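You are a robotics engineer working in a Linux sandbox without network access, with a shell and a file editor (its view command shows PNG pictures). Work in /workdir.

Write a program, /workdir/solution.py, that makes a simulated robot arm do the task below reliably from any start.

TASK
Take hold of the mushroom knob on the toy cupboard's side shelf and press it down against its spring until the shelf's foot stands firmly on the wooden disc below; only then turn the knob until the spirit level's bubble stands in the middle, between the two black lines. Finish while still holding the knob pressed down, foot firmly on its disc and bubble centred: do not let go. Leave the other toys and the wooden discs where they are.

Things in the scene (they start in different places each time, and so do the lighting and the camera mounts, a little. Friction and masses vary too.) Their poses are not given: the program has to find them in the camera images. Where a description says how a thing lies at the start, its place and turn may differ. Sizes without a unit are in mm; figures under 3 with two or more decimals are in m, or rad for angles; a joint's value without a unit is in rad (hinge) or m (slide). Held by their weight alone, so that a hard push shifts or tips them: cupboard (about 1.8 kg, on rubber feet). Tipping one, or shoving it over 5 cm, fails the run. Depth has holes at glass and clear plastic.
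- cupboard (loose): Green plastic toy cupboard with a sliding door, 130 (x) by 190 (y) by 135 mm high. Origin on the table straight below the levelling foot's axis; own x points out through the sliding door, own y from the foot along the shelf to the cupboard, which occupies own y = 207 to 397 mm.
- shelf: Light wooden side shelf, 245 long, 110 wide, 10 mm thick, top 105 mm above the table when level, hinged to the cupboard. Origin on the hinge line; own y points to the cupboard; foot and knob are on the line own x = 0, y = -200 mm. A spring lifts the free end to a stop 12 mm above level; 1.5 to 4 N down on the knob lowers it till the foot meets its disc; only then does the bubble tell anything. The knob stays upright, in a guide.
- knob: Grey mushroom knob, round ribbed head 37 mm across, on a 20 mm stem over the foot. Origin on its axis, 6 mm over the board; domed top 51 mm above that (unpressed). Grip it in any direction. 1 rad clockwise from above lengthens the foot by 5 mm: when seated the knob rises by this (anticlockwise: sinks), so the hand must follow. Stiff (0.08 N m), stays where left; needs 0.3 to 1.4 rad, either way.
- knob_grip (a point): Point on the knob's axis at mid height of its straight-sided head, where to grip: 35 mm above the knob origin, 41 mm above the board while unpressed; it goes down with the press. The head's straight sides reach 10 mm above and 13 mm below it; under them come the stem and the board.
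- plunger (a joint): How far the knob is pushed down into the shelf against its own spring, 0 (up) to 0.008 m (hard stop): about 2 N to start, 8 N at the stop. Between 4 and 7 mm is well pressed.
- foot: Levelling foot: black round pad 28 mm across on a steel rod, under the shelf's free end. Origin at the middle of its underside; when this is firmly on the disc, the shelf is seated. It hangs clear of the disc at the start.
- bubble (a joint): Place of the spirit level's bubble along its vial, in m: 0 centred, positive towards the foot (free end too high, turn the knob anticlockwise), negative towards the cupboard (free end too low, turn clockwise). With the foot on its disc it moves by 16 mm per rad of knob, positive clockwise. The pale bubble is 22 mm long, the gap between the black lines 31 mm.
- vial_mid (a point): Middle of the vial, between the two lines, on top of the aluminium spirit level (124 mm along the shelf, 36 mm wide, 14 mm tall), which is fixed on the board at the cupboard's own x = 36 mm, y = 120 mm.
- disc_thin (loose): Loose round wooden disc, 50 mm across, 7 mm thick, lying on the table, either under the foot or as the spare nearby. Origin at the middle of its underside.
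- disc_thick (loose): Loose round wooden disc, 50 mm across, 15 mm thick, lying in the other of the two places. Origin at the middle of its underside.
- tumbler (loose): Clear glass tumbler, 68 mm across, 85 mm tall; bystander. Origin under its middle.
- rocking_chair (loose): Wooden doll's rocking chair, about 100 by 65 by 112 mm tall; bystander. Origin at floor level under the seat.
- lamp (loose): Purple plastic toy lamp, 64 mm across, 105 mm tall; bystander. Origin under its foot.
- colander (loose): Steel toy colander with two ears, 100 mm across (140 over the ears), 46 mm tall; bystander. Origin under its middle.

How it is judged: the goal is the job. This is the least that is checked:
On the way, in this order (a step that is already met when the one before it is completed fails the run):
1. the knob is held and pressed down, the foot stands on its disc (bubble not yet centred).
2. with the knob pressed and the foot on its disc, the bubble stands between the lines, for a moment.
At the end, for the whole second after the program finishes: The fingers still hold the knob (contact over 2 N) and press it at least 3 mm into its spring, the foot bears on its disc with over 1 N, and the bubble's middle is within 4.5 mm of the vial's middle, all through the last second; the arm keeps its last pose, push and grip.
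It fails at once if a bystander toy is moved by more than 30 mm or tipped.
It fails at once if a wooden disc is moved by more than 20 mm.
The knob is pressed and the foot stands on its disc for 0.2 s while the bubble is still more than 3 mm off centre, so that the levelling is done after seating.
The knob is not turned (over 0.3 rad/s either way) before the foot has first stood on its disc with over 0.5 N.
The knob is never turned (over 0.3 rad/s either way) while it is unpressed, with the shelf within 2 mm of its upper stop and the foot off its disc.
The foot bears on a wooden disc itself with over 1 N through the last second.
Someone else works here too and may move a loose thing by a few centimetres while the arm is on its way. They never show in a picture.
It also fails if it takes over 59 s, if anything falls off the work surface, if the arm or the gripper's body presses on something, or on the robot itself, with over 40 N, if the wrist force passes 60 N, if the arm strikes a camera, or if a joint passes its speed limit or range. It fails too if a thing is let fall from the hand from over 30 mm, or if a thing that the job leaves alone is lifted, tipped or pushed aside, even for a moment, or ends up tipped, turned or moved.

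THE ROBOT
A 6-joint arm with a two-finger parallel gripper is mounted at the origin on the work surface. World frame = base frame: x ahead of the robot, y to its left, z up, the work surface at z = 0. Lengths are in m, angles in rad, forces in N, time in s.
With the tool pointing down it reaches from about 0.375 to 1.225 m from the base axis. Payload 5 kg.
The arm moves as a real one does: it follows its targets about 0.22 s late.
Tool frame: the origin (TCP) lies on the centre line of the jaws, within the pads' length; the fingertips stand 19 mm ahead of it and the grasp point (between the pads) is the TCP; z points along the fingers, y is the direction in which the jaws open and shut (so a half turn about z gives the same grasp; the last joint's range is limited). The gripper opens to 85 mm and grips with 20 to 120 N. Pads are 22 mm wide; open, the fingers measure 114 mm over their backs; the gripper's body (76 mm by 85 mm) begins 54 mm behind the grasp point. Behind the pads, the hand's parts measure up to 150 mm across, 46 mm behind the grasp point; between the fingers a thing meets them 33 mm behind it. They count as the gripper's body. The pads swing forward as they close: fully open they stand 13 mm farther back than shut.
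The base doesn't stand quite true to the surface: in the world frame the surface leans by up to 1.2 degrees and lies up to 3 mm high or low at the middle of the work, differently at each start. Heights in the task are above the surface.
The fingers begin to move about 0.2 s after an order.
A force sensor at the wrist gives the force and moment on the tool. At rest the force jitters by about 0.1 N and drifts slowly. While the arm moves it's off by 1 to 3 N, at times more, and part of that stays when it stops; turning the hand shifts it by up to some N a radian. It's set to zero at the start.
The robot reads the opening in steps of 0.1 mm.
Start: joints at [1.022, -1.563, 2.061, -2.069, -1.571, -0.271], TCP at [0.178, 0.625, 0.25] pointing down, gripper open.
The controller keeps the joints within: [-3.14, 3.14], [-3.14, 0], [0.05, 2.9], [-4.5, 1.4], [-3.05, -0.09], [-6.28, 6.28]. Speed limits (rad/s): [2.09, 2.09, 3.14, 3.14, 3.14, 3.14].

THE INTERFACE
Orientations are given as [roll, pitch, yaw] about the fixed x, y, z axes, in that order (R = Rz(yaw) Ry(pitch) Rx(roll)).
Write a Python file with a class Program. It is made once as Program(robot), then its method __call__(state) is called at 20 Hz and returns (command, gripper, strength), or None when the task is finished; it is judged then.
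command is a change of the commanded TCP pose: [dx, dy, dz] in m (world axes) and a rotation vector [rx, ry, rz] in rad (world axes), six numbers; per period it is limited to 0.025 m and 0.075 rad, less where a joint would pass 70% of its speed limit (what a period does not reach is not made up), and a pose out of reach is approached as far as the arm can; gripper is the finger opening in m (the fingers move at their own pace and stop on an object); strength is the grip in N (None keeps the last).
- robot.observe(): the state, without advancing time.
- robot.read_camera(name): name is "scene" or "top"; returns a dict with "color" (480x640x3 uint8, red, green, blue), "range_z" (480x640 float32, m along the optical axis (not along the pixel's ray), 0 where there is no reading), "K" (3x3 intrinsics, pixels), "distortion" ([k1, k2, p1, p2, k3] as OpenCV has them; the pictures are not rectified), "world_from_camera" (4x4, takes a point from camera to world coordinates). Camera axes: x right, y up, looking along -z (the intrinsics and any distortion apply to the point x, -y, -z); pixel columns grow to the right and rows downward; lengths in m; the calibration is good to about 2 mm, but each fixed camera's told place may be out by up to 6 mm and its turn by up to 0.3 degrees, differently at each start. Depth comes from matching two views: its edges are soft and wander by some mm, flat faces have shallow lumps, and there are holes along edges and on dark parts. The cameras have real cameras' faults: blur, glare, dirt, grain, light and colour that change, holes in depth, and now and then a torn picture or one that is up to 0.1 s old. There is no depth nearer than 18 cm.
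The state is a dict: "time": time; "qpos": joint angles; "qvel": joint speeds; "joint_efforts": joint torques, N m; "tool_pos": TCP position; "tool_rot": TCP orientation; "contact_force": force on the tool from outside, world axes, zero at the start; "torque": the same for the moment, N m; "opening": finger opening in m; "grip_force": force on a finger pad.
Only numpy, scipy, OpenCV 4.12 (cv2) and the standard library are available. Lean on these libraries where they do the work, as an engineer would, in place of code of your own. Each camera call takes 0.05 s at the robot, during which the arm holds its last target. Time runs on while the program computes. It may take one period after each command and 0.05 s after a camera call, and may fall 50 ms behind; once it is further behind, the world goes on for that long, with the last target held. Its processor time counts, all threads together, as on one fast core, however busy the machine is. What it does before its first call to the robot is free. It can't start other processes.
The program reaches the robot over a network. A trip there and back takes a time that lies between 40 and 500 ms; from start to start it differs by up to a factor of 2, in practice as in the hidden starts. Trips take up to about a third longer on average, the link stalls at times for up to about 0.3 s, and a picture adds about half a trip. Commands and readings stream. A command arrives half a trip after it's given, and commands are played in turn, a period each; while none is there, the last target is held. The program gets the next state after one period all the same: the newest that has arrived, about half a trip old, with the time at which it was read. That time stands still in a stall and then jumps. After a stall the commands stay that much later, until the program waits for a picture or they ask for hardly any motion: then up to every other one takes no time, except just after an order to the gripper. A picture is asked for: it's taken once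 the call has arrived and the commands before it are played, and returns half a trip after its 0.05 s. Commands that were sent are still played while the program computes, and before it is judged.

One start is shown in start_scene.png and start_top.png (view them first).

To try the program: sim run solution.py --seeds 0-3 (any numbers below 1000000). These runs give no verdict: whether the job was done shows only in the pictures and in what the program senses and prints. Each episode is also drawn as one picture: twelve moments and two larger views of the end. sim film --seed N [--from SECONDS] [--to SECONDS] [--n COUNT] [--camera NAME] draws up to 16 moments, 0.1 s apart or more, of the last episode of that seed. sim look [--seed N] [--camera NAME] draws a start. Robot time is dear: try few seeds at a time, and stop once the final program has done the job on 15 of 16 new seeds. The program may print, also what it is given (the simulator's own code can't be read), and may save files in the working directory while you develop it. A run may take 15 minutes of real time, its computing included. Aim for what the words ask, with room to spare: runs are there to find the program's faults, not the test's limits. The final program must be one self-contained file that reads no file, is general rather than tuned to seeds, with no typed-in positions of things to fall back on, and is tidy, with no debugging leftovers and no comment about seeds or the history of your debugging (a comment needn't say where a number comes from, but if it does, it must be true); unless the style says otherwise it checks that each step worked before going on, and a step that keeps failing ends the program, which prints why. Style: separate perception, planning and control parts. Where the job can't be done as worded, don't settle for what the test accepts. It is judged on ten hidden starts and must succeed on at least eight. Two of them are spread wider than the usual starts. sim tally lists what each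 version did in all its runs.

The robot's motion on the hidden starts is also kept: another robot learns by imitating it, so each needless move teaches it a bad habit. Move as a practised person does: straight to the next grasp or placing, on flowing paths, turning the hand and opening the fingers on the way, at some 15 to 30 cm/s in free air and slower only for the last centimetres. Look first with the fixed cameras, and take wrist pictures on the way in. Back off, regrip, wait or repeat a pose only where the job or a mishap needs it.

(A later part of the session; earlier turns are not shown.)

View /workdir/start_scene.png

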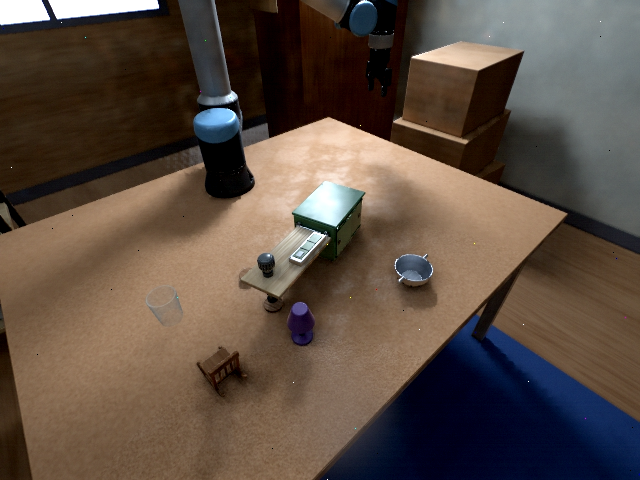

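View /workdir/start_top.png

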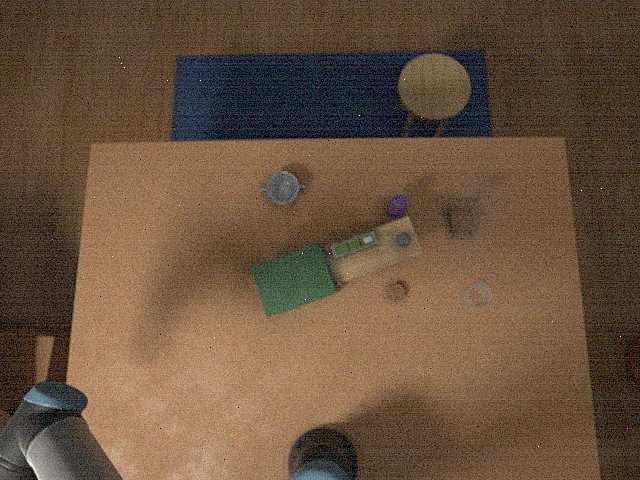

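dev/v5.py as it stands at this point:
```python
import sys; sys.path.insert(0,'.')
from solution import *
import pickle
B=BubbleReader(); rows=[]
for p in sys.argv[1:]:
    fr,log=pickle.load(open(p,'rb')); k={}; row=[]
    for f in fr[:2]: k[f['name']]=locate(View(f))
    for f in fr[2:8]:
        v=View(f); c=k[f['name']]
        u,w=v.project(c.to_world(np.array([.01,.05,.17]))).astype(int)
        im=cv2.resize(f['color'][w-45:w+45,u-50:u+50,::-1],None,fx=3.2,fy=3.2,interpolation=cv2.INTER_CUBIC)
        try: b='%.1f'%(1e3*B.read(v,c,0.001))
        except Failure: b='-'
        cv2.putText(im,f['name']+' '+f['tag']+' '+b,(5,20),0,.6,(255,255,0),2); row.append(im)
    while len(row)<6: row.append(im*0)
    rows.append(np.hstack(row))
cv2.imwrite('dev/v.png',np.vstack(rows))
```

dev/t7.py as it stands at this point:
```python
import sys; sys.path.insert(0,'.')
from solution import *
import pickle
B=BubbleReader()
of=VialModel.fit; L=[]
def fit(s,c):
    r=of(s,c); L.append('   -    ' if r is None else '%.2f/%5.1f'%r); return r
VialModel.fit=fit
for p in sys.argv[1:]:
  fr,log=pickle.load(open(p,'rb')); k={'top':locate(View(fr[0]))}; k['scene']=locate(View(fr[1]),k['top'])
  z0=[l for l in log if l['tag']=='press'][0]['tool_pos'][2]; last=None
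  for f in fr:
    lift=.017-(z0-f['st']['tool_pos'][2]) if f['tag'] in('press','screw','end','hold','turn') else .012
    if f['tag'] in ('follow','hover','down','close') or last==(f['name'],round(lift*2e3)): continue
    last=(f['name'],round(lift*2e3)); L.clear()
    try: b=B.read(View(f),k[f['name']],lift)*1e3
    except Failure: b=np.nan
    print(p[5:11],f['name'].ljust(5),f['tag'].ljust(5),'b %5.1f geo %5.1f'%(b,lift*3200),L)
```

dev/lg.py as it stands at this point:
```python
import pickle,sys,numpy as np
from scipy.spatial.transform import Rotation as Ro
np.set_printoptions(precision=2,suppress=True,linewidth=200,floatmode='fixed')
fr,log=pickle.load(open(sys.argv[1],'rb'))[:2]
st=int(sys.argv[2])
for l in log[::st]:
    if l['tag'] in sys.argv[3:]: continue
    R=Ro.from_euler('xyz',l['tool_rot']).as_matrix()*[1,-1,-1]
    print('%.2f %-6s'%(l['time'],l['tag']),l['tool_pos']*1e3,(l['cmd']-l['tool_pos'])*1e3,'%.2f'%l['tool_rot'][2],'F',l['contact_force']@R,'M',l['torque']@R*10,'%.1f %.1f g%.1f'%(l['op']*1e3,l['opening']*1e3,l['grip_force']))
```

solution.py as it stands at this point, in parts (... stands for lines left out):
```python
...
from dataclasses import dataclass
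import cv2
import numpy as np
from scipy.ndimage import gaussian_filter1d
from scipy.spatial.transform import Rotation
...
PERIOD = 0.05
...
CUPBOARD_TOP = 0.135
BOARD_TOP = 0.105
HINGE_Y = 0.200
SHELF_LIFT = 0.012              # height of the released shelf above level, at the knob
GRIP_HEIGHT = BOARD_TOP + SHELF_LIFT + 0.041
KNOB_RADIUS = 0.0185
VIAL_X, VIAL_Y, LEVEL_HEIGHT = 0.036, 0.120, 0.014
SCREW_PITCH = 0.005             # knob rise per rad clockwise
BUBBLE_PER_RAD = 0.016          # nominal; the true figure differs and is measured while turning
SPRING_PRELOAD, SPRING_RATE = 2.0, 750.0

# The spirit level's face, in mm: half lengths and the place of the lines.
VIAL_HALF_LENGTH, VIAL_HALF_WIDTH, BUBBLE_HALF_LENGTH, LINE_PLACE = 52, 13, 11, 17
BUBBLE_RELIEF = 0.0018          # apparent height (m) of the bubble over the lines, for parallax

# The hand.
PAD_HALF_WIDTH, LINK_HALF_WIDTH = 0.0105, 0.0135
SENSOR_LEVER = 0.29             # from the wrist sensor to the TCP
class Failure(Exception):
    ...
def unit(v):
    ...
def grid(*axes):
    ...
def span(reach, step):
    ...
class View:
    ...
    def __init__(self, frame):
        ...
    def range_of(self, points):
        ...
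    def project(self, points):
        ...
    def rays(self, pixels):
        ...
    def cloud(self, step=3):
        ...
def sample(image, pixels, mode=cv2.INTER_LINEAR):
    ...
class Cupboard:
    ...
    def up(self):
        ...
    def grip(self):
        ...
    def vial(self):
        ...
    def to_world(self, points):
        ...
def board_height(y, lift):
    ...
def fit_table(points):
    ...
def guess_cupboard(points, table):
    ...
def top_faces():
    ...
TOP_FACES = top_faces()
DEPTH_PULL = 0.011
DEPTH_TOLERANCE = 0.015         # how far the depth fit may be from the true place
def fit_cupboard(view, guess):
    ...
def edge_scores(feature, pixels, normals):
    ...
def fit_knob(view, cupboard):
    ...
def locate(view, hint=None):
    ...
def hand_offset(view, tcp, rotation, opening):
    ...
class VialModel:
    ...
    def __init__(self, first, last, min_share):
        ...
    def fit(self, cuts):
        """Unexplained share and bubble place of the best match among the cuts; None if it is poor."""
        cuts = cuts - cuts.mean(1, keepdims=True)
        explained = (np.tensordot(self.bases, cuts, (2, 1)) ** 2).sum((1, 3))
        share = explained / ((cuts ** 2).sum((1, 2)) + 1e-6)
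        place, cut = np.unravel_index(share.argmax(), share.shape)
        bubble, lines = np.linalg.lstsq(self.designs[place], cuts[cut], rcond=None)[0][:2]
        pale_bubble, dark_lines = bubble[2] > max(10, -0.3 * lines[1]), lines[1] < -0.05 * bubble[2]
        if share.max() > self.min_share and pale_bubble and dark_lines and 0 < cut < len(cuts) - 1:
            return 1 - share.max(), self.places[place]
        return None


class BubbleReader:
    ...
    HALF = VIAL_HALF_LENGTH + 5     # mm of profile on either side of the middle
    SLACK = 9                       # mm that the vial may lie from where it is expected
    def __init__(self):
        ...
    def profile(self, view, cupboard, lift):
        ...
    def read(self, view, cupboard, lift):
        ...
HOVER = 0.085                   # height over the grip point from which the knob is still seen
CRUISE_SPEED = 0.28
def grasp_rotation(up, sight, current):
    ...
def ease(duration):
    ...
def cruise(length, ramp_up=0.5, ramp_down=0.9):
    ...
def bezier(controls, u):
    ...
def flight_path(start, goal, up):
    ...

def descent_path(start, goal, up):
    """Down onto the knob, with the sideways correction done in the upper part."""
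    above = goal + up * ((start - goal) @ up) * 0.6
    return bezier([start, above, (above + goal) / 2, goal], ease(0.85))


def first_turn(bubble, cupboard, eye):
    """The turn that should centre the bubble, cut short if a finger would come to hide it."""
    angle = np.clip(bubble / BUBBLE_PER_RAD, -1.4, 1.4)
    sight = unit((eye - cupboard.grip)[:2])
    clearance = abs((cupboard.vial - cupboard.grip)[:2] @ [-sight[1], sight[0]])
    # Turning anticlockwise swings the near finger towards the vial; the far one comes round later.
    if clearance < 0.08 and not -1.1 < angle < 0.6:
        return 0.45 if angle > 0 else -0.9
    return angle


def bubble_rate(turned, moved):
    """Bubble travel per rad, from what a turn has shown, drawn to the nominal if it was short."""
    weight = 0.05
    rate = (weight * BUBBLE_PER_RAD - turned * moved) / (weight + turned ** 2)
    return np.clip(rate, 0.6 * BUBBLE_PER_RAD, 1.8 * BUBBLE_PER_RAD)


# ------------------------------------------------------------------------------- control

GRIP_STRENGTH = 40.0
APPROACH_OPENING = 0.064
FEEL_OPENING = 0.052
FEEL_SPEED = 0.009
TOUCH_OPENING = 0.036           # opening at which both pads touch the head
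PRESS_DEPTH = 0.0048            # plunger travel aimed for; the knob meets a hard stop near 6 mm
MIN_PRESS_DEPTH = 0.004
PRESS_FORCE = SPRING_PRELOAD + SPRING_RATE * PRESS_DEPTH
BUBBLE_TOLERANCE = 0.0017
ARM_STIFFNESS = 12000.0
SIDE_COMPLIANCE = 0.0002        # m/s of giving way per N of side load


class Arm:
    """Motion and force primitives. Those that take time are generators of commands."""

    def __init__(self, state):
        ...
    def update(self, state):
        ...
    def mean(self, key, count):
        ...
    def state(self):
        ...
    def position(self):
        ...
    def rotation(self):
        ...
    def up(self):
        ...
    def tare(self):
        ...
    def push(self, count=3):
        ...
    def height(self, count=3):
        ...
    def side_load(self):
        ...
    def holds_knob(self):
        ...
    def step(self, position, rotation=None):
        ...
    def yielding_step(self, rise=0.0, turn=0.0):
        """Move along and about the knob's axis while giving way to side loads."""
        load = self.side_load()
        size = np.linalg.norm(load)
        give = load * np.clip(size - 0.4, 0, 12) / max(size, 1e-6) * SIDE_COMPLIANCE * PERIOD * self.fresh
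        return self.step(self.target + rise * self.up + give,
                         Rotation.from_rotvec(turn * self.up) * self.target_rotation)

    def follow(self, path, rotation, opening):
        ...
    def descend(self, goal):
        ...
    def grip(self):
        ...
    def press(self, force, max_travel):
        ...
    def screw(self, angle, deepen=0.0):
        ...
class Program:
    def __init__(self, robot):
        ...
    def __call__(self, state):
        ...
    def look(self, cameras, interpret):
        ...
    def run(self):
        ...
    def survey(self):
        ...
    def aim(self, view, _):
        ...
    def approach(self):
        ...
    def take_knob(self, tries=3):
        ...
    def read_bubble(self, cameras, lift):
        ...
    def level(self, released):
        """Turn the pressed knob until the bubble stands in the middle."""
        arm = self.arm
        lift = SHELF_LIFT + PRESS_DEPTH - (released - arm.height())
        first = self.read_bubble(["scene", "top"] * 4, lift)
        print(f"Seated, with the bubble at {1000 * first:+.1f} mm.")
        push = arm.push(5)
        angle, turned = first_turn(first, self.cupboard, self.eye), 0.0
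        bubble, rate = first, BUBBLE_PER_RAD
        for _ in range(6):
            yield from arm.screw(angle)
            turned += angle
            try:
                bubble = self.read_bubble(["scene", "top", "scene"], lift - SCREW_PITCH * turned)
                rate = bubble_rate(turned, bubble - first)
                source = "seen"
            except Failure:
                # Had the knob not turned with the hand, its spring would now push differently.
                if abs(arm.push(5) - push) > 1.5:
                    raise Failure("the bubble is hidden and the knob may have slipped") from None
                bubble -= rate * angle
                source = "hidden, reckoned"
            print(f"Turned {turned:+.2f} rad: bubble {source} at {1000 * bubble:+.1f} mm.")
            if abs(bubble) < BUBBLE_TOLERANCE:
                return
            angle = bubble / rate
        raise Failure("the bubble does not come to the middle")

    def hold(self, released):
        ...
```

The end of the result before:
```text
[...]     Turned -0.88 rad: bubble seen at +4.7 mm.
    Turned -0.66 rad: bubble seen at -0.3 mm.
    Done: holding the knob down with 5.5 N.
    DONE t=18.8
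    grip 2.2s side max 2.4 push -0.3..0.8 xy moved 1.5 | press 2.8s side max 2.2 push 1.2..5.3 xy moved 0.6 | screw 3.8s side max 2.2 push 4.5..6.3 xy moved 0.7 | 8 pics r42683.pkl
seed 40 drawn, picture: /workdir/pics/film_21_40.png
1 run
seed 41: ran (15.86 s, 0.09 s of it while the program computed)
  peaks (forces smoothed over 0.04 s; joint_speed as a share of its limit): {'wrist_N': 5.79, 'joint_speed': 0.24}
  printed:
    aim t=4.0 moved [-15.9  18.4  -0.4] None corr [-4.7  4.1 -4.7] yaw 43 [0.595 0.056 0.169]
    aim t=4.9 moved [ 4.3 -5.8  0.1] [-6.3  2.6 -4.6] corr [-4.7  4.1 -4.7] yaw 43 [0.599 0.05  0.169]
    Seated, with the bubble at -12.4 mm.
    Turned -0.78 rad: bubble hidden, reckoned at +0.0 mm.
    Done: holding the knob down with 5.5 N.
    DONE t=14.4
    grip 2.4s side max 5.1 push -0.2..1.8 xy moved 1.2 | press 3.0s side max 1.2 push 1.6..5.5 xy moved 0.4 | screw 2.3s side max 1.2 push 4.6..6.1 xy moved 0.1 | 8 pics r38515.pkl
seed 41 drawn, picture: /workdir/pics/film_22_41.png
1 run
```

```bash
cd /workdir; cat > dev/v5.py <<'E'
import sys; sys.path.insert(0,'.')
from solution import *
import pickle
rows=[]
for p in sys.argv[1:]:
    fr,log=pickle.load(open(p,'rb')); k={}; row=[]
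    k['top']=locate(View(fr[0])); k['scene']=locate(View(fr[1]),k['top'])
    for f in [f for f in fr if f['tag'] in ('press','screw')][:4]:
        v=View(f); c=k[f['name']]
        u,w=v.project(c.to_world(np.array([.02,.08,.14]))).astype(int)
        im=cv2.resize(f['color'][w-40:w+40,u-40:u+40,::-1],None,fx=6,fy=6,interpolation=cv2.INTER_CUBIC)
        q=(v.project(c.vial)-[u-40,w-40]+.5)*6; cv2.circle(im,tuple(q.astype(int).tolist()),3,(0,0,255),-1)
        cv2.putText(im,f['name']+' '+f['tag'],(5,20),0,.6,(255,255,0),2); row.append(im)
    while len(row)<4: row.append(im*0)
    rows.append(np.hstack(row))
cv2.imwrite('dev/v.png',np.vstack(rows))
E
python3 dev/v5.py data/r38515.pkl data/r40601.pkl; python3 dev/t7.py data/r38515.pkl data/r40601.pkl data/r42683.pkl
```

View /workdir/dev/v.png

```text
r38515 top   start b  38.3 geo  38.4 ['0.01/ 38.2', '   -    ', '0.00/ 38.0']
r38515 scene start b  35.8 geo  38.4 ['0.05/ 33.2', '   -    ', '0.04/ 34.2']
r38515 scene press b -12.2 geo -11.8 ['0.04/-14.8', '   -    ', '0.03/ -9.0']
r38515 scene screw b   nan geo   0.5 ['   -    ', '   -    ', '   -    ']
r38515 top   screw b   nan geo   0.5 ['   -    ', '   -    ', '   -    ']
r38515 scene screw b   nan geo   0.4 ['   -    ', '   -    ', '   -    ']
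r40601 top   start b  38.3 geo  38.4 ['0.01/ 38.2', '   -    ', '0.01/ 38.5']
r40601 scene start b  39.4 geo  38.4 ['0.02/ 37.0', '   -    ', '0.01/ 36.8']
r40601 scene press b  20.1 geo  16.5 ['0.02/ 17.8', '   -    ', '0.02/ 17.8']
r40601 scene screw b  12.1 geo   9.6 ['0.02/  9.8', '0.01/  8.8', '0.01/ 10.2']
r40601 scene screw b   nan geo  -1.9 ['   -    ', '   -    ', '   -    ']
r40601 top   screw b   1.5 geo  -1.8 ['0.05/  1.5', '0.02/  1.0', '   -    ']
r42683 top   start b  38.0 geo  38.4 ['0.01/ 38.0', '   -    ', '0.01/ 38.2']
r42683 scene start b  38.4 geo  38.4 ['0.03/ 37.8', '   -    ', '0.03/ 37.8']
r42683 scene press b -14.1 geo -17.7 ['0.02/-14.8', '0.02/-14.0', '   -    ']
r42683 scene screw b   4.7 geo  -4.3 ['0.02/  4.0', '0.02/  4.5', '0.03/  4.0']
r42683 scene screw b  -0.3 geo  -7.5 ['0.04/ -1.0', '0.02/ -0.5', '0.04/ -1.5']
```

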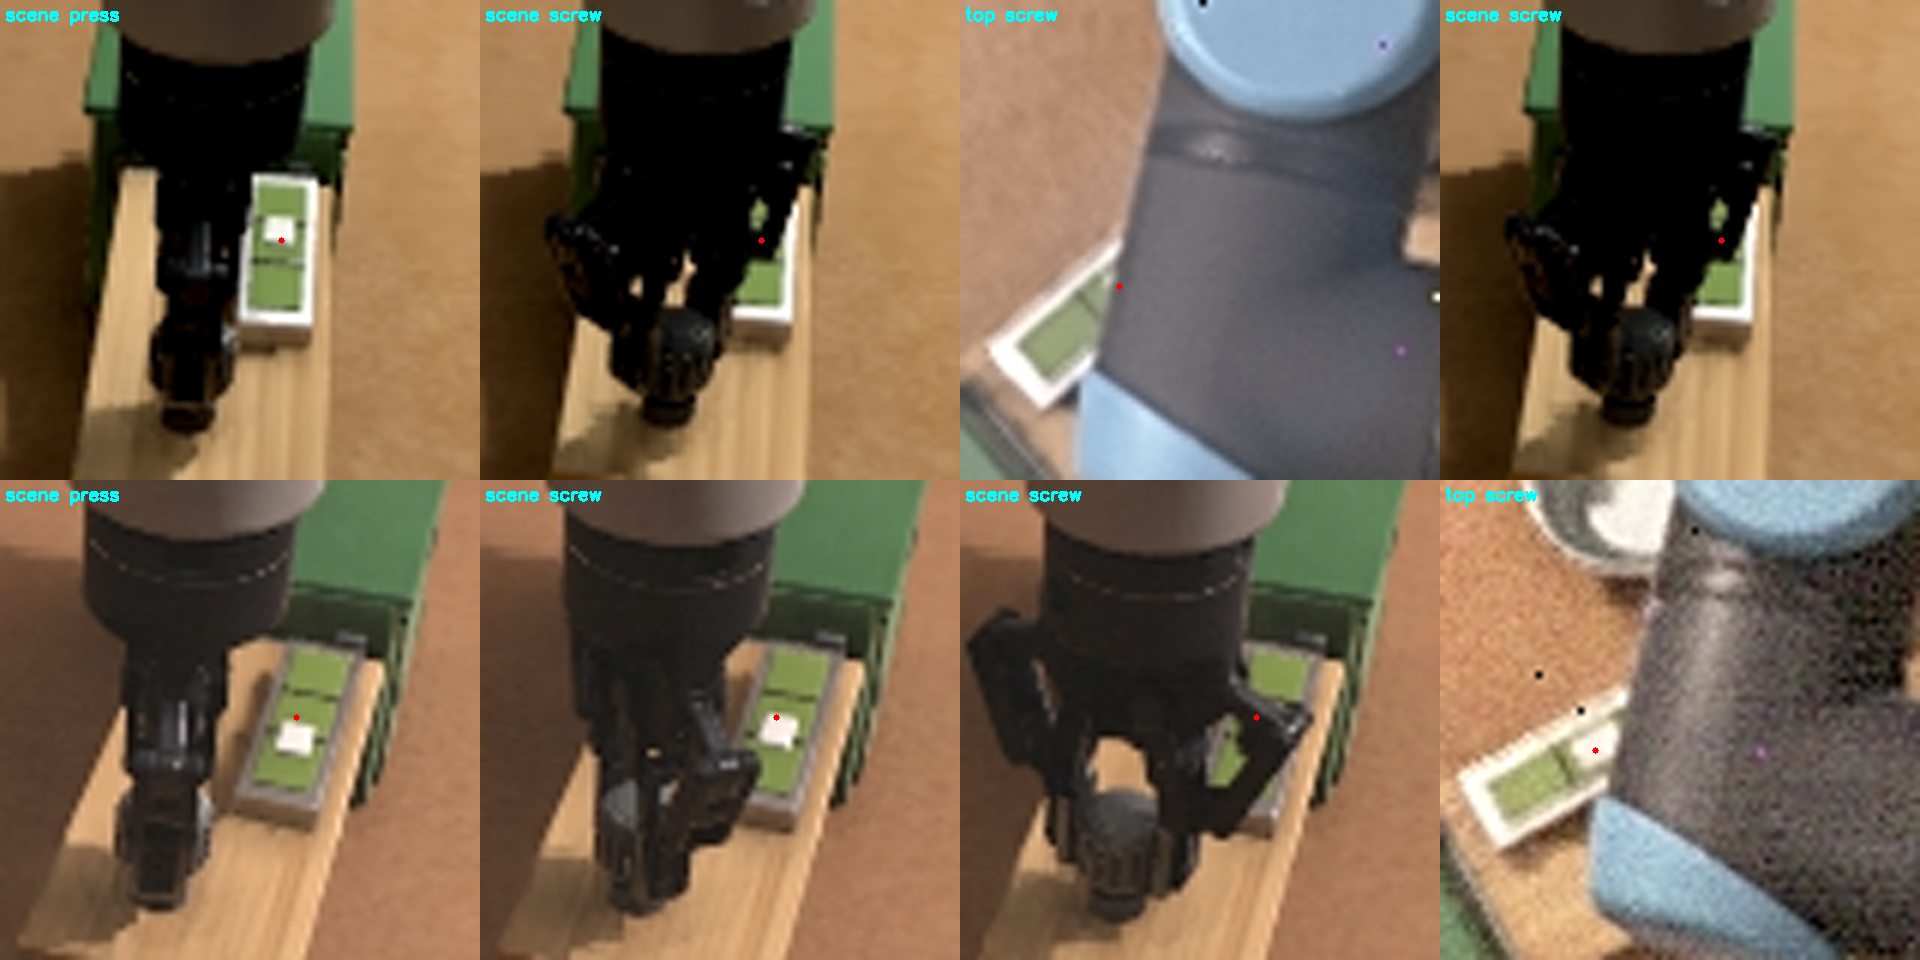

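```bash
cd /workdir; cat > dev/t10.py <<'E'
import sys; sys.path.insert(0,'.')
from solution import *
import pickle
B=BubbleReader(); R=[]
for p in sys.argv[1:]:
  fr,log=pickle.load(open(p,'rb')); k={'top':locate(View(fr[0]))}; k['scene']=locate(View(fr[1]),k['top'])
  P=[l for l in log if l['tag']=='press']; z0=P[0]['tool_pos'][2]; y0=None; last=None
  G=[l for l in log if l['tag']=='grip' and l['grip_force']<.05 and l['opening']>.047][-5:]; F0=np.mean([l['contact_force'] for l in G],0); M0=np.mean([l['torque'] for l in G],0)
  c=k['top']; ey=np.array([-np.sin(c.yaw),np.cos(c.yaw),0]); ex=np.array([ey[1],-ey[0],0])
  for f in [f for f in fr if f['tag'] in('press','screw')]:
    st=f['st']; tr=z0-st['tool_pos'][2]; y0=y0 or st['tool_rot'][2]; th=st['tool_rot'][2]-y0
    try: b=B.read(View(f),k[f['name']],.017-tr)*1e3
    except Failure: continue
    if last is not None and abs(th-last)<.02: continue
    L=[st]+[l for l in log if -.12<l['time']-st['time']<.12]
    F=np.mean([l['contact_force'] for l in L],0)-F0; M=np.cross([0,0,1],np.mean([l['torque'] for l in L],0)-M0)/.29
    if last is None: b0,Fa,Ma=b,F,M
    last=th; f_=b-b0+16*th
    print(p[5:11],'th %5.2f b %5.1f excess %4.1f | dM_y %5.2f dF_y %5.2f dM_x %5.2f | M_y %5.2f M_x %5.2f F_y %5.2f F_x %5.2f | b+3.2tr %.1f'%(th,b,f_,(M-Ma)@ey,(F-Fa)@ey,(M-Ma)@ex,M@ey,M@ex,F@ey,F@ex,b+3200*tr))
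    if th: R.append([f_,(M-Ma)@ey,(F-Fa)@ey,(M-Ma)@ex,th])
R=np.array(R)
for cols in ([1],[2],[1,2],[1,3],[1,4]):
    x=np.linalg.lstsq(R[:,cols],R[:,0],rcond=None)[0]; print(cols,x.round(2),(R[:,cols]@x-R[:,0]).std().round(2),R[:,0].std().round(2))
E
python3 dev/t10.py data/r*.pkl
```

```text
r37769 th  0.00 b  13.1 excess  0.0 | dM_y  0.00 dF_y  0.00 dM_x  0.00 | M_y -0.44 M_x -1.05 F_y -0.49 F_x -1.41 | b+3.2tr 55.3
r37769 th  0.78 b   2.6 excess  2.0 | dM_y -0.50 dF_y  0.74 dM_x  1.70 | M_y -0.94 M_x  0.65 F_y  0.25 F_x -0.77 | b+3.2tr 56.9
r37769 th  0.91 b   1.1 excess  2.5 | dM_y -0.33 dF_y  0.81 dM_x  1.63 | M_y -0.76 M_x  0.58 F_y  0.32 F_x -0.86 | b+3.2tr 57.5
r38515 th  0.00 b -12.2 excess  0.0 | dM_y  0.00 dF_y  0.00 dM_x  0.00 | M_y -0.32 M_x -0.63 F_y -1.00 F_x -0.59 | b+3.2tr 54.0
r38687 th  0.00 b  14.9 excess  0.0 | dM_y  0.00 dF_y  0.00 dM_x  0.00 | M_y  0.13 M_x -0.94 F_y  0.05 F_x -0.98 | b+3.2tr 57.4
r38687 th  0.90 b   0.7 excess  0.1 | dM_y -1.24 dF_y -1.97 dM_x  2.22 | M_y -1.10 M_x  1.28 F_y -1.92 F_x -0.64 | b+3.2tr 56.3
r38831 th  0.00 b  10.3 excess  0.0 | dM_y  0.00 dF_y  0.00 dM_x  0.00 | M_y -0.73 M_x -1.50 F_y -0.56 F_x -1.65 | b+3.2tr 56.3
r38831 th  0.64 b  -0.2 excess -0.3 | dM_y -0.74 dF_y -0.31 dM_x  0.21 | M_y -1.47 M_x -1.29 F_y -0.87 F_x -0.30 | b+3.2tr 56.1
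r40540 th  0.00 b  10.4 excess  0.0 | dM_y  0.00 dF_y  0.00 dM_x  0.00 | M_y -0.14 M_x -1.03 F_y -0.31 F_x -1.00 | b+3.2tr 53.3
r40540 th  0.58 b   2.7 excess  1.6 | dM_y -1.10 dF_y -1.70 dM_x  1.81 | M_y -1.24 M_x  0.78 F_y -2.01 F_x  1.74 | b+3.2tr 54.9
r40540 th  0.70 b   1.7 excess  2.5 | dM_y -1.06 dF_y -1.67 dM_x  1.76 | M_y -1.19 M_x  0.73 F_y -1.98 F_x  1.75 | b+3.2tr 55.7
r40601 th  0.00 b  20.1 excess  0.0 | dM_y  0.00 dF_y  0.00 dM_x  0.00 | M_y  0.37 M_x -0.99 F_y  0.42 F_x -0.76 | b+3.2tr 58.0
r40601 th  0.45 b  12.1 excess -0.8 | dM_y -1.14 dF_y -2.20 dM_x  0.97 | M_y -0.77 M_x -0.02 F_y -1.78 F_x  0.99 | b+3.2tr 56.9
r40601 th  1.18 b   1.5 excess  0.3 | dM_y -1.71 dF_y -3.28 dM_x  1.97 | M_y -1.34 M_x  0.98 F_y -2.86 F_x  3.98 | b+3.2tr 57.7
r40788 th  0.00 b  -7.3 excess  0.0 | dM_y  0.00 dF_y  0.00 dM_x  0.00 | M_y -0.67 M_x -1.10 F_y -0.99 F_x -0.97 | b+3.2tr 57.2
r40788 th -0.46 b   2.7 excess  2.7 | dM_y  1.28 dF_y  1.21 dM_x -0.03 | M_y  0.61 M_x -1.13 F_y  0.22 F_x -0.95 | b+3.2tr 59.8
r40788 th -0.33 b   0.2 excess  2.3 | dM_y  0.56 dF_y  0.34 dM_x  0.71 | M_y -0.11 M_x -0.39 F_y -0.65 F_x -0.12 | b+3.2tr 59.2
r40916 th  0.00 b  14.6 excess  0.0 | dM_y  0.00 dF_y  0.00 dM_x  0.00 | M_y  0.67 M_x -0.89 F_y  0.23 F_x -0.73 | b+3.2tr 53.6
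r40916 th  0.78 b   3.1 excess  1.0 | dM_y -1.34 dF_y  1.49 dM_x -0.20 | M_y -0.67 M_x -1.10 F_y  1.72 F_x -4.09 | b+3.2tr 54.3
r42171 th  0.00 b   9.3 excess  0.0 | dM_y  0.00 dF_y  0.00 dM_x  0.00 | M_y -0.05 M_x -1.00 F_y -0.21 F_x -1.02 | b+3.2tr 55.9
r42171 th  0.53 b   2.5 excess  1.7 | dM_y -1.15 dF_y -1.54 dM_x  1.34 | M_y -1.20 M_x  0.33 F_y -1.75 F_x  1.10 | b+3.2tr 57.1
r42683 th  0.00 b -14.1 excess  0.0 | dM_y  0.00 dF_y  0.00 dM_x  0.00 | M_y -1.61 M_x -0.91 F_y -1.71 F_x -0.50 | b+3.2tr 58.0
r42683 th -0.88 b   4.7 excess  4.7 | dM_y  2.43 dF_y  1.83 dM_x -0.65 | M_y  0.82 M_x -1.56 F_y  0.13 F_x -1.00 | b+3.2tr 63.4
r42683 th -0.66 b  -0.3 excess  3.2 | dM_y  1.32 dF_y  0.90 dM_x  0.62 | M_y -0.29 M_x -0.29 F_y -0.81 F_x  0.19 | b+3.2tr 61.5
r44102 th  0.00 b -14.5 excess  0.0 | dM_y  0.00 dF_y  0.00 dM_x  0.00 | M_y -0.87 M_x -0.61 F_y -1.23 F_x -0.35 | b+3.2tr 57.9
r44102 th -0.95 b   2.2 excess  1.5 | dM_y  1.11 dF_y  0.09 dM_x  1.00 | M_y  0.24 M_x  0.39 F_y -1.15 F_x  1.36 | b+3.2tr 59.6
r44541 th  0.00 b  -6.3 excess  0.0 | dM_y  0.00 dF_y  0.00 dM_x  0.00 | M_y -1.45 M_x -1.10 F_y -1.69 F_x -0.56 | b+3.2tr 57.6
r44541 th -0.37 b   0.9 excess  1.3 | dM_y  0.89 dF_y  0.39 dM_x -0.77 | M_y -0.56 M_x -1.87 F_y -1.30 F_x -1.35 | b+3.2tr 59.0
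[1] [0.6] 0.97 1.35
[2] [0.34] 1.1 1.35
[1, 2] [ 0.62 -0.02] 0.97 1.35
[1, 3] [1.43 1.41] 1.13 1.35
[1, 4] [2.82 4.05] 1.09 1.35
```

```bash
cd /workdir; python3 - <<'E'
s=open('solution.py').read()
def rep(a,b):
    global s
    assert s.count(a)==1,a
    s=s.replace(a,b)
def between(a,b,new):
    global s
    i=s.index(a); j=s.index(b,i) if b else len(s); s=s[:i]+new+s[j:]
rep("BUBBLE_PER_RAD = 0.016          # nominal; the true figure differs and is measured while turning\n","BUBBLE_PER_RAD = 0.016\n")
between("def first_turn","# -------",'''def first_turn(bubble, cupboard, eye):
    """The turn that should centre the bubble, cut short for a last look if a finger would hide it."""
    angle = np.clip(bubble / BUBBLE_PER_RAD, -1.4, 1.4)
    sight = unit((eye - cupboard.grip)[:2])
    clearance = (cupboard.vial - cupboard.grip)[:2] @ [-sight[1], sight[0]]
    if abs(clearance) > 0.075:
        return angle
    # The near finger gets in the way sooner than the far one.
    in_view = max((abs(clearance) - 0.02) / 0.07, 0.2) * (1.0 if angle * clearance > 0 else 1.4)
    return angle if abs(angle) < in_view + 0.2 else np.sign(angle) * in_view


def next_turn(bubble, last_turn):
    """Turning back also relieves the side load, which moves the bubble too, so it takes less."""
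    return bubble / BUBBLE_PER_RAD * (1.0 if bubble * last_turn > 0 else 0.8)


''')
rep('''        first = self.read_bubble(["scene", "top"] * 4, lift)
        print(f"Seated, with the bubble at {1000 * first:+.1f} mm.")
        push = arm.push(5)
        angle, turned = first_turn(first, self.cupboard, self.eye), 0.0
        bubble, rate = first, BUBBLE_PER_RAD
''','''        bubble = self.read_bubble(["scene", "top"] * 4, lift)
        print(f"Seated, with the bubble at {1000 * bubble:+.1f} mm.")
        push = arm.push(5)
        angle, turned = first_turn(bubble, self.cupboard, self.eye), 0.0
''')
rep("                rate = bubble_rate(turned, bubble - first)\n","")
rep("bubble -= rate * angle","bubble -= BUBBLE_PER_RAD * angle")
rep("angle = bubble / rate","angle = next_turn(bubble, angle)")
rep("SIDE_COMPLIANCE = 0.0002 ","SIDE_COMPLIANCE = 0.0005 ")
rep("np.clip(size - 0.4, 0, 12)","np.clip(size - 0.1, 0, 6)")
rep('''        if share.max() > self.min_share and pale_bubble and dark_lines and 0 < cut < len(cuts) - 1:''','''        in_range = 0 < cut < len(cuts) - 1 and 0 < place < len(self.places) - 1
        if share.max() > self.min_share and pale_bubble and dark_lines and in_range:''')
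open('solution.py','w').write(s)
E
cat solution.py dev/wrap.py > dev/w.py; sim run dev/w.py --seeds 40-41;  sim run dev/w.py --seeds 34-35; python3 dev/t10.py data/r{42683,38515,40788,42171}.pkl; python3 dev/lg.py data/r38515.pkl 2 follow descend | cut -c1-150
```

```text
seed 40: ran (16.46 s, 0.05 s of it while the program computed)
  peaks (forces smoothed over 0.04 s; joint_speed as a share of its limit): {'wrist_N': 5.98, 'joint_speed': 0.33}
  printed:
    aim t=4.2 moved [ 2.9 -2.6 -0. ] [-3.8 -5.3 -4. ] corr [-3.4 -4.5 -4. ] yaw -20 [ 0.442 -0.111  0.165]
    Seated, with the bubble at -10.3 mm.
    Turned -0.65 rad: bubble seen at +3.4 mm.
    Turned -0.48 rad: bubble seen at -2.3 mm.
    Turned -0.59 rad: bubble seen at -0.3 mm.
    Done: holding the knob down with 5.4 N.
    DONE t=15.1
    grip 2.1s side max 2.3 push -0.3..0.8 xy moved 0.3 | press 2.7s side max 1.7 push 0.9..5.5 xy moved 1.2 | screw 4.4s side max 2.4 push 4.8..6.3 xy moved 1.3 | 7 pics r42683.pkl
seed 41: ran (15.37 s, 0.07 s of it while the program computed)
  peaks (forces smoothed over 0.04 s; joint_speed as a share of its limit): {'wrist_N': 5.56, 'joint_speed': 0.24}
  printed:
    aim t=3.9 moved [ 0.2  0.1 -0. ] [-6.4  2.5 -4.6] corr [-4.7  4.1 -4.7] yaw 43 [0.6   0.05  0.169]
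    Seated, with the bubble at -10.2 mm.
    Turned -0.33 rad: bubble seen at -2.9 mm.
    Turned -0.51 rad: bubble hidden, reckoned at +0.0 mm.
    Done: holding the knob down with 5.6 N.
    DONE t=14.0
    grip 2.4s side max 4.6 push -0.3..2.0 xy moved 1.2 | press 2.8s side max 1.0 push 1.6..5.6 xy moved 0.5 | screw 2.9s side max 0.6 push 4.8..5.9 xy moved 0.2 | 8 pics r38515.pkl
seed 40 drawn, picture: /workdir/pics/film_24_40.png
seed 41 drawn, picture: /workdir/pics/film_24_41.png
2 run
seed 34: ran (13.59 s, 0.05 s of it while the program computed)
  peaks (forces smoothed over 0.04 s; joint_speed as a share of its limit): {'wrist_N': 5.75, 'joint_speed': 0.33}
  printed:
    aim t=4.2 moved [ 2.4 -1.3 -0. ] [ 0.6 -0.1 -3.6] corr [-0.4 -1.7 -3.6] yaw 12 [ 0.443 -0.067  0.16 ]
    Seated, with the bubble at -4.3 mm.
    Turned -0.27 rad: bubble seen at +0.5 mm.
    Done: holding the knob down with 5.6 N.
    DONE t=12.2
    grip 2.1s side max 2.2 push -0.3..1.4 xy moved 2.2 | press 2.8s side max 1.4 push 1.4..5.6 xy moved 0.8 | screw 1.5s side max 0.7 push 4.5..6.0 xy moved 0.3 | 5 pics r40788.pkl
seed 35: ran (15.17 s)
  peaks (forces smoothed over 0.04 s; joint_speed as a share of its limit): {'wrist_N': 5.71, 'joint_speed': 0.26}
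  printed:
    aim t=4.1 moved [ 0.2  0.  -0. ] [-2.2  3.7 -0.5] corr [-1.9  4.  -0.5] yaw 28 [ 0.571 -0.012  0.162]
    Seated, with the bubble at +9.5 mm.
    Turned +0.60 rad: bubble seen at +2.3 mm.
    Turned +0.74 rad: bubble seen at +1.8 mm.
    Turned +0.85 rad: bubble seen at +0.8 mm.
    Done: holding the knob down with 5.3 N.
    DONE t=13.8
    grip 2.0s side max 3.0 push -0.2..1.3 xy moved 3.3 | press 1.8s side max 1.0 push 1.0..5.6 xy moved 0.3 | screw 4.3s side max 1.8 push 4.6..6.0 xy moved 1.3 | 7 pics r42171.pkl
seed 34 drawn, picture: /workdir/pics/film_26_34.png
seed 35 drawn, picture: /workdir/pics/film_26_35.png
2 run
r42683 th  0.00 b -10.6 excess  0.0 | dM_y  0.00 dF_y  0.00 dM_x  0.00 | M_y -0.84 M_x -0.47 F_y -1.34 F_x -0.21 | b+3.2tr 61.1
r42683 th -0.65 b   3.4 excess  3.7 | dM_y  1.97 dF_y  1.79 dM_x -0.13 | M_y  1.13 M_x -0.60 F_y  0.46 F_x -0.06 | b+3.2tr 65.0
r42683 th -0.48 b  -2.1 excess  0.9 | dM_y  0.76 dF_y  0.70 dM_x  0.93 | M_y -0.09 M_x  0.46 F_y -0.64 F_x  0.75 | b+3.2tr 61.8
r42683 th -0.59 b  -0.6 excess  0.5 | dM_y  1.27 dF_y  1.23 dM_x -0.01 | M_y  0.43 M_x -0.48 F_y -0.11 F_x -0.05 | b+3.2tr 61.8
r38515 th  0.00 b -10.2 excess  0.0 | dM_y  0.00 dF_y  0.00 dM_x  0.00 | M_y  0.05 M_x -0.26 F_y -0.48 F_x -0.25 | b+3.2tr 55.3
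r38515 th -0.33 b  -3.2 excess  1.7 | dM_y  0.37 dF_y  0.31 dM_x  0.67 | M_y  0.42 M_x  0.41 F_y -0.17 F_x  0.38 | b+3.2tr 57.1
r40788 th  0.00 b  -4.3 excess  0.0 | dM_y  0.00 dF_y  0.00 dM_x  0.00 | M_y -0.22 M_x -0.48 F_y -0.63 F_x -0.32 | b+3.2tr 60.0
r40788 th -0.27 b  -0.0 excess -0.0 | dM_y  0.55 dF_y  0.58 dM_x  0.21 | M_y  0.33 M_x -0.27 F_y -0.06 F_x -0.31 | b+3.2tr 59.7
r42171 th  0.00 b   9.5 excess  0.0 | dM_y  0.00 dF_y  0.00 dM_x  0.00 | M_y  0.17 M_x -0.55 F_y -0.10 F_x -0.64 | b+3.2tr 56.1
r42171 th  0.59 b   2.0 excess  2.0 | dM_y -0.97 dF_y -1.48 dM_x  0.88 | M_y -0.80 M_x  0.32 F_y -1.58 F_x  0.90 | b+3.2tr 57.7
r42171 th  0.74 b   2.0 excess  4.3 | dM_y -0.81 dF_y -1.31 dM_x  0.88 | M_y -0.65 M_x  0.32 F_y -1.40 F_x  1.18 | b+3.2tr 60.0
r42171 th  0.85 b   0.8 excess  4.8 | dM_y -0.73 dF_y -1.17 dM_x  0.89 | M_y -0.56 M_x  0.33 F_y -1.27 F_x  1.26 | b+3.2tr 60.6
[1] [0.02] 1.72 1.71
[2] [-0.54] 1.52 1.71
[1, 2] [ 9.95 -9.12] 0.97 1.71
[1, 3] [0.56 3.27] 1.79 1.71
[1, 4] [5.07 9.8 ] 1.06 1.71
5.29 grip   [593.31  52.17 164.39] [ 0.01  0.02 -0.29] 0.74 F [ 0.10 -0.01  0.10] M [ 0.26 -0.21 -0.09] 51.1 58.6 g0.0
5.39 grip   [593.31  52.18 164.20] [ 0.01  0.01 -0.09] 0.74 F [ 0.23 -0.07  0.13] M [ 0.43 -0.35 -0.06] 50.2 54.5 g0.0
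5.49 grip   [593.33  52.20 164.15] [-0.01 -0.01 -0.05] 0.74 F [0.38 0.04 0.27] M [ 0.28 -0.41  0.08] 49.3 52.2 g0.0
5.59 grip   [593.32  52.19 164.11] [ 0.00 -0.01 -0.00] 0.74 F [0.30 0.33 0.17] M [ 0.25 -0.25  0.10] 48.4 51.4 g0.0
5.69 grip   [593.31  52.20 164.09] [ 0.01 -0.02  0.02] 0.74 F [ 0.42  0.04 -0.18] M [ 0.25 -0.36  0.08] 47.5 50.4 g0.0
5.79 grip   [593.29  52.20 164.07] [ 0.03 -0.01  0.04] 0.74 F [ 0.49 -0.05  0.23] M [ 0.24 -0.49 -0.18] 46.6 49.6 g0.0
5.89 grip   [593.30  52.18 164.09] [ 0.02 -0.00  0.01] 0.74 F [0.21 0.25 0.10] M [ 0.34 -0.21 -0.03] 45.7 48.7 g0.0
5.99 grip   [593.31  52.20 164.10] [ 0.01 -0.01  0.01] 0.74 F [0.14 0.10 0.04] M [ 0.23 -0.32 -0.12] 44.8 47.7 g0.0
6.09 grip   [593.32  52.18 164.10] [0.00 0.00 0.00] 0.74 F [0.37 0.02 0.09] M [ 0.31 -0.37  0.08] 43.9 46.9 g0.0
6.19 grip   [593.33  52.16 164.10] [-0.01  0.02  0.01] 0.74 F [ 0.40  0.17 -0.13] M [ 0.45 -0.51 -0.08] 43.0 46.0 g0.0
6.29 grip   [593.33  52.17 164.11] [-0.01  0.01  0.00] 0.74 F [ 0.18 -0.03  0.19] M [ 0.29 -0.43  0.15] 42.1 45.0 g0.0
6.39 grip   [593.34  52.17 164.09] [-0.02  0.02  0.01] 0.74 F [0.39 0.26 0.07] M [ 0.40 -0.23 -0.07] 41.2 44.2 g0.0
6.49 grip   [593.33  52.21 164.10] [-0.01 -0.03  0.00] 0.74 F [0.55 0.06 0.27] M [ 0.31 -0.37  0.03] 40.3 43.3 g0.0
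6.59 grip   [593.31  52.17 164.11] [ 0.01  0.02 -0.00] 0.74 F [ 0.66 -0.08  0.03] M [ 0.27 -0.32 -0.00] 39.4 42.3 g0.0
6.69 grip   [593.32  52.17 164.09] [-0.00  0.02  0.02] 0.74 F [0.52 0.08 0.07] M [ 0.42 -0.33 -0.00] 38.5 41.5 g0.0
6.79 grip   [593.31  52.18 164.07] [0.01 0.01 0.03] 0.74 F [0.34 0.08 0.01] M [ 0.32 -0.30 -0.02] 37.6 40.6 g0.0
6.89 grip   [593.31  52.18 164.09] [0.01 0.00 0.01] 0.74 F [ 0.25  0.05 -0.08] M [ 0.10 -0.33  0.09] 36.7 39.6 g0.0
6.99 grip   [593.32  52.19 164.10] [-0.00 -0.01  0.01] 0.74 F [ 0.46 -0.01 -0.08] M [ 0.17 -0.31 -0.12] 35.8 38.8 g0.0
7.09 grip   [593.41  52.13 164.16] [ 0.51 -0.60 -0.05] 0.74 F [ 0.51 -1.71  0.62] M [-5.00 -0.04 -0.06] 35.8 37.9 g0.9
7.19 grip   [593.58  52.00 164.32] [ 0.50 -0.64 -0.20] 0.74 F [ 0.16 -3.34  1.45] M [-10.35   0.33  -0.22] 35.8 37.0 g1.8
7.29 grip   [593.83  51.80 164.45] [ 0.26 -0.45 -0.33] 0.74 F [ 0.09 -4.30  1.67] M [-12.88   0.99  -0.12] 24.0 36.1 g2.3
7.39 grip   [594.03  51.54 164.41] [ 0.06 -0.19 -0.29] 0.74 F [ 0.03 -2.16  2.02] M [-5.96  0.92 -0.17] 24.0 35.9 g3.2
7.49 grip   [594.10  51.40 164.30] [-0.01 -0.05 -0.17] 0.74 F [ 0.10 -0.57  1.99] M [-1.22  0.60 -0.17] 24.0 35.9 g3.0
7.59 grip   [594.18  51.35 164.26] [-0.09  0.00 -0.14] 0.74 F [0.15 0.61 1.88] M [ 1.49  0.22 -0.09] 24.0 35.5 g15.1
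7.69 press  [594.14  51.36 164.22] [-0.07 -0.02 -0.70] 0.74 F [0.15 0.27 1.98] M [ 1.78  0.15 -0.19] 24.0 34.7 g39.7
7.79 press  [594.16  51.34 164.22] [-0.10 -0.00 -2.09] 0.74 F [0.12 0.40 1.74] M [ 2.03 -0.06 -0.14] 24.0 34.7 g39.7
7.89 press  [594.16  51.32 164.14] [-0.12  0.00 -4.02] 0.74 F [0.37 0.62 1.83] M [ 2.34  0.27 -0.12] 24.0 34.7 g39.7
7.99 press  [594.17  51.33 163.71] [-0.15  0.00 -4.63] 0.74 F [0.09 0.68 2.11] M [ 2.44  0.03 -0.16] 24.0 34.7 g39.7
8.09 press  [594.19  51.33 162.70] [-0.19  0.00 -4.14] 0.74 F [0.02 0.23 2.30] M [ 2.06 -0.02 -0.21] 24.0 34.7 g39.7
8.19 press  [594.16  51.32 161.22] [-0.18  0.01 -3.53] 0.74 F [0.49 0.64 2.40] M [ 1.20  0.04 -0.15] 24.0 34.7 g39.8
8.29 press  [594.15  51.30 160.04] [-0.17  0.01 -3.48] 0.74 F [ 0.23 -0.50  2.46] M [ 0.62 -0.09 -0.30] 24.0 34.7 g39.8
8.39 press  [594.14  51.29 159.16] [-0.16 -0.00 -3.80] 0.74 F [ 0.01 -0.08  2.11] M [ 0.46  0.05 -0.10] 24.0 34.7 g39.8
8.49 press  [594.18  51.27 158.33] [-0.20  0.00 -4.13] 0.74 F [ 0.03 -0.00  2.17] M [ 0.29  0.14 -0.35] 24.0 34.7 g39.8
8.59 press  [594.18  51.27 157.30] [-0.20 -0.01 -3.86] 0.74 F [0.38 0.06 2.39] M [ 0.21  0.11 -0.15] 24.0 34.7 g39.8
8.69 press  [594.17  51.24 156.17] [-0.19 -0.00 -3.47] 0.74 F [ 0.77 -0.65  2.86] M [-0.44  0.07 -0.06] 24.0 34.7 g39.8
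8.79 press  [594.20  51.20 155.11] [-0.21  0.02 -3.13] 0.74 F [-0.28 -0.75  3.09] M [-0.62  0.11 -0.24] 24.0 34.7 g39.8
8.89 press  [594.20  51.19 154.19] [-0.20 -0.00 -2.98] 0.74 F [ 0.14 -0.51  2.84] M [-0.76  0.21 -0.18] 24.0 34.7 g39.8
8.99 press  [594.23  51.16 153.41] [-0.22 -0.01 -3.04] 0.74 F [ 0.46 -0.52  2.92] M [-1.09  0.24 -0.13] 24.0 34.7 g39.8
9.09 press  [594.22  51.14 152.63] [-0.20 -0.02 -2.98] 0.74 F [ 0.30 -0.88  3.10] M [-1.42  0.13 -0.07] 24.0 34.7 g39.8
9.19 press  [594.23  51.11 151.87] [-0.20 -0.02 -2.95] 0.74 F [ 0.60 -1.08  3.28] M [-1.59  0.13 -0.14] 24.0 34.7 g39.8
9.29 press  [594.27  51.07 151.10] [-0.22 -0.02 -2.80] 0.74 F [ 0.14 -1.00  3.34] M [-1.56  0.27 -0.15] 24.0 34.7 g39.9
9.39 press  [594.30  51.04 150.36] [-0.23 -0.03 -2.84] 0.74 F [ 0.07 -1.17  3.11] M [-1.98  0.06 -0.02] 24.0 34.7 g39.9
9.49 press  [594.28  51.00 149.60] [-0.19 -0.03 -2.77] 0.74 F [-0.03 -1.20  3.58] M [-1.91  0.19 -0.02] 24.0 34.7 g39.9
9.59 press  [594.32  50.96 148.94] [-0.21 -0.04 -2.92] 0.74 F [ 0.39 -1.18  3.08] M [-2.15  0.29 -0.03] 24.0 34.7 g39.9
9.69 press  [594.38  50.92 148.25] [-0.24 -0.05 -2.94] 0.74 F [ 0.78 -1.60  3.05] M [-2.36  0.19 -0.10] 24.0 34.7 g40.0
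9.79 press  [594.38  50.87 147.52] [-0.22 -0.05 -2.87] 0.74 F [ 0.32 -1.47  3.45] M [-2.35  0.24 -0.14] 24.0 34.7 g40.0
9.89 press  [594.40  50.83 146.76] [-0.22 -0.05 -2.59] 0.74 F [ 0.19 -1.22  3.77] M [-2.47  0.10 -0.08] 24.0 34.7 g40.0
9.99 press  [594.43  50.78 146.04] [-0.23 -0.03 -2.14] 0.74 F [-0.07 -1.31  4.36] M [-1.48  0.25 -0.04] 24.0 34.7 g40.1
10.05 press  [594.45  50.76 145.65] [-0.24 -0.04 -1.87] 0.74 F [ 0.05 -0.89  4.30] M [-1.22  0.41 -0.12] 24.0 34.7 g40.1
10.19 press  [594.50  50.71 144.88] [-0.29  0.00 -1.24] 0.74 F [-0.04 -0.80  4.86] M [-0.58  0.49 -0.08] 24.0 34.7 g40.1
10.29 press  [594.55  50.65 144.55] [-0.34  0.04 -1.14] 0.74 F [-0.09 -0.67  5.23] M [-0.16  0.57 -0.17] 24.0 34.7 g40.2
10.39 press  [594.57  50.62 144.31] [-0.37  0.06 -1.00] 0.74 F [ 0.11 -0.83  5.18] M [-0.03  0.68 -0.11] 24.0 34.7 g40.2
10.49 screw  [594.57  50.62 144.14] [-0.38  0.06 -0.80] 0.74 F [-0.23 -0.60  5.40] M [0.29 0.64 0.01] 24.0 34.7 g40.2
10.78 screw  [594.59  50.58 143.79] [-0.41  0.09 -0.38] 0.74 F [ 0.05 -0.46  5.66] M [ 0.38  0.36 -0.03] 24.0 34.7 g40.2
10.88 screw  [594.59  50.54 143.76] [-0.42  0.13 -0.22] 0.74 F [ 0.18 -0.63  5.71] M [ 0.64  0.45 -0.34] 24.0 34.7 g40.2
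10.98 screw  [594.57  50.58 143.76] [-0.41  0.09 -0.04] 0.74 F [-0.20 -0.59  5.90] M [0.28 0.51 0.31] 24.0 34.7 g40.2
11.08 screw  [594.58  50.57 143.82] [-0.42  0.09  0.11] 0.73 F [-0.49 -1.09  5.63] M [0.34 0.55 0.97] 24.0 34.7 g40.2
11.18 screw  [594.59  50.58 143.91] [-0.44  0.08  0.25] 0.71 F [ 0.84 -0.96  5.86] M [0.51 0.19 0.83] 24.0 34.7 g40.2
11.28 screw  [594.56  50.56 144.06] [-0.41  0.10  0.33] 0.68 F [ 0.16 -0.32  5.72] M [0.53 0.08 1.00] 24.0 34.7 g40.2
11.38 screw  [594.54  50.57 144.24] [-0.40  0.10  0.37] 0.65 F [ 0.14 -0.16  4.96] M [ 0.88 -0.08  0.83] 24.0 34.7 g40.2
11.48 screw  [594.53  50.59 144.45] [-0.39  0.09  0.34] 0.60 F [ 0.85 -0.29  5.46] M [ 1.03 -0.38  0.91] 24.0 34.7 g40.2
11.58 screw  [594.56  50.57 144.69] [-0.43  0.13  0.23] 0.56 F [ 0.94 -0.07  4.97] M [ 1.48 -0.65  0.80] 24.0 34.7 g40.2
11.68 screw  [594.54  50.60 144.91] [-0.41  0.11  0.07] 0.51 F [0.78 0.32 5.23] M [ 1.80 -0.69  0.89] 24.0 34.7 g40.2
11.78 screw  [594.54  50.61 145.11] [-0.42  0.12 -0.12] 0.48 F [0.64 0.24 5.85] M [ 1.77 -0.92  0.73] 24.0 34.7 g40.2
11.88 screw  [594.54  50.63 145.26] [-0.41  0.12 -0.27] 0.45 F [0.71 0.23 5.07] M [ 1.91 -1.00  0.82] 24.0 34.7 g40.2
11.98 screw  [594.54  50.66 145.34] [-0.41  0.12 -0.35] 0.43 F [ 0.63 -0.00  5.41] M [ 2.00 -1.03  0.82] 24.0 34.7 g40.2
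12.08 screw  [594.54  50.65 145.41] [-0.41  0.15 -0.41] 0.42 F [0.55 0.04 5.56] M [ 1.91 -1.20  0.79] 24.0 34.7 g40.2
12.37 screw  [594.52  50.72 145.41] [-0.39  0.11 -0.35] 0.41 F [0.60 0.03 5.34] M [ 1.84 -1.02  0.82] 24.0 34.7 g40.2
12.47 screw  [594.53  50.72 145.42] [-0.40  0.13 -0.24] 0.41 F [0.68 0.12 5.56] M [ 1.92 -0.99  1.03] 24.0 34.7 g40.2
12.57 screw  [594.52  50.72 145.41] [-0.39  0.16 -0.09] 0.41 F [0.67 0.63 5.49] M [ 1.77 -0.98  0.94] 24.0 34.7 g40.2
12.67 screw  [594.53  50.76 145.48] [-0.40  0.15  0.00] 0.40 F [0.80 0.17 5.96] M [ 1.87 -0.82  0.88] 24.0 34.7 g40.2
12.77 screw  [594.50  50.78 145.55] [-0.37  0.15  0.10] 0.38 F [0.33 0.14 5.43] M [ 1.67 -0.93  1.00] 24.0 34.7 g40.2
12.87 screw  [594.55  50.80 145.71] [-0.42  0.15  0.07] 0.36 F [ 0.97 -0.09  4.88] M [ 1.71 -0.85  0.92] 24.0 34.7 g40.2
12.97 screw  [594.53  50.82 145.84] [-0.40  0.15  0.02] 0.33 F [ 0.95 -0.37  5.26] M [ 1.75 -0.97  1.01] 24.0 34.7 g40.2
13.07 screw  [594.51  50.85 145.97] [-0.38  0.15 -0.08] 0.30 F [0.83 0.29 5.27] M [ 2.01 -0.97  0.91] 24.0 34.7 g40.2
13.17 screw  [594.55  50.86 146.13] [-0.41  0.16 -0.23] 0.27 F [1.08 0.54 5.36] M [ 2.03 -1.07  0.79] 24.0 34.7 g40.2
13.27 screw  [594.55  50.90 146.24] [-0.40  0.14 -0.34] 0.25 F [1.21 0.59 5.45] M [ 1.78 -0.92  0.84] 24.0 34.7 g40.2
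13.37 screw  [594.56  50.89 146.29] [-0.41  0.17 -0.40] 0.24 F [0.87 0.12 5.83] M [ 1.55 -0.89  0.75] 24.0 34.7 g40.2
```

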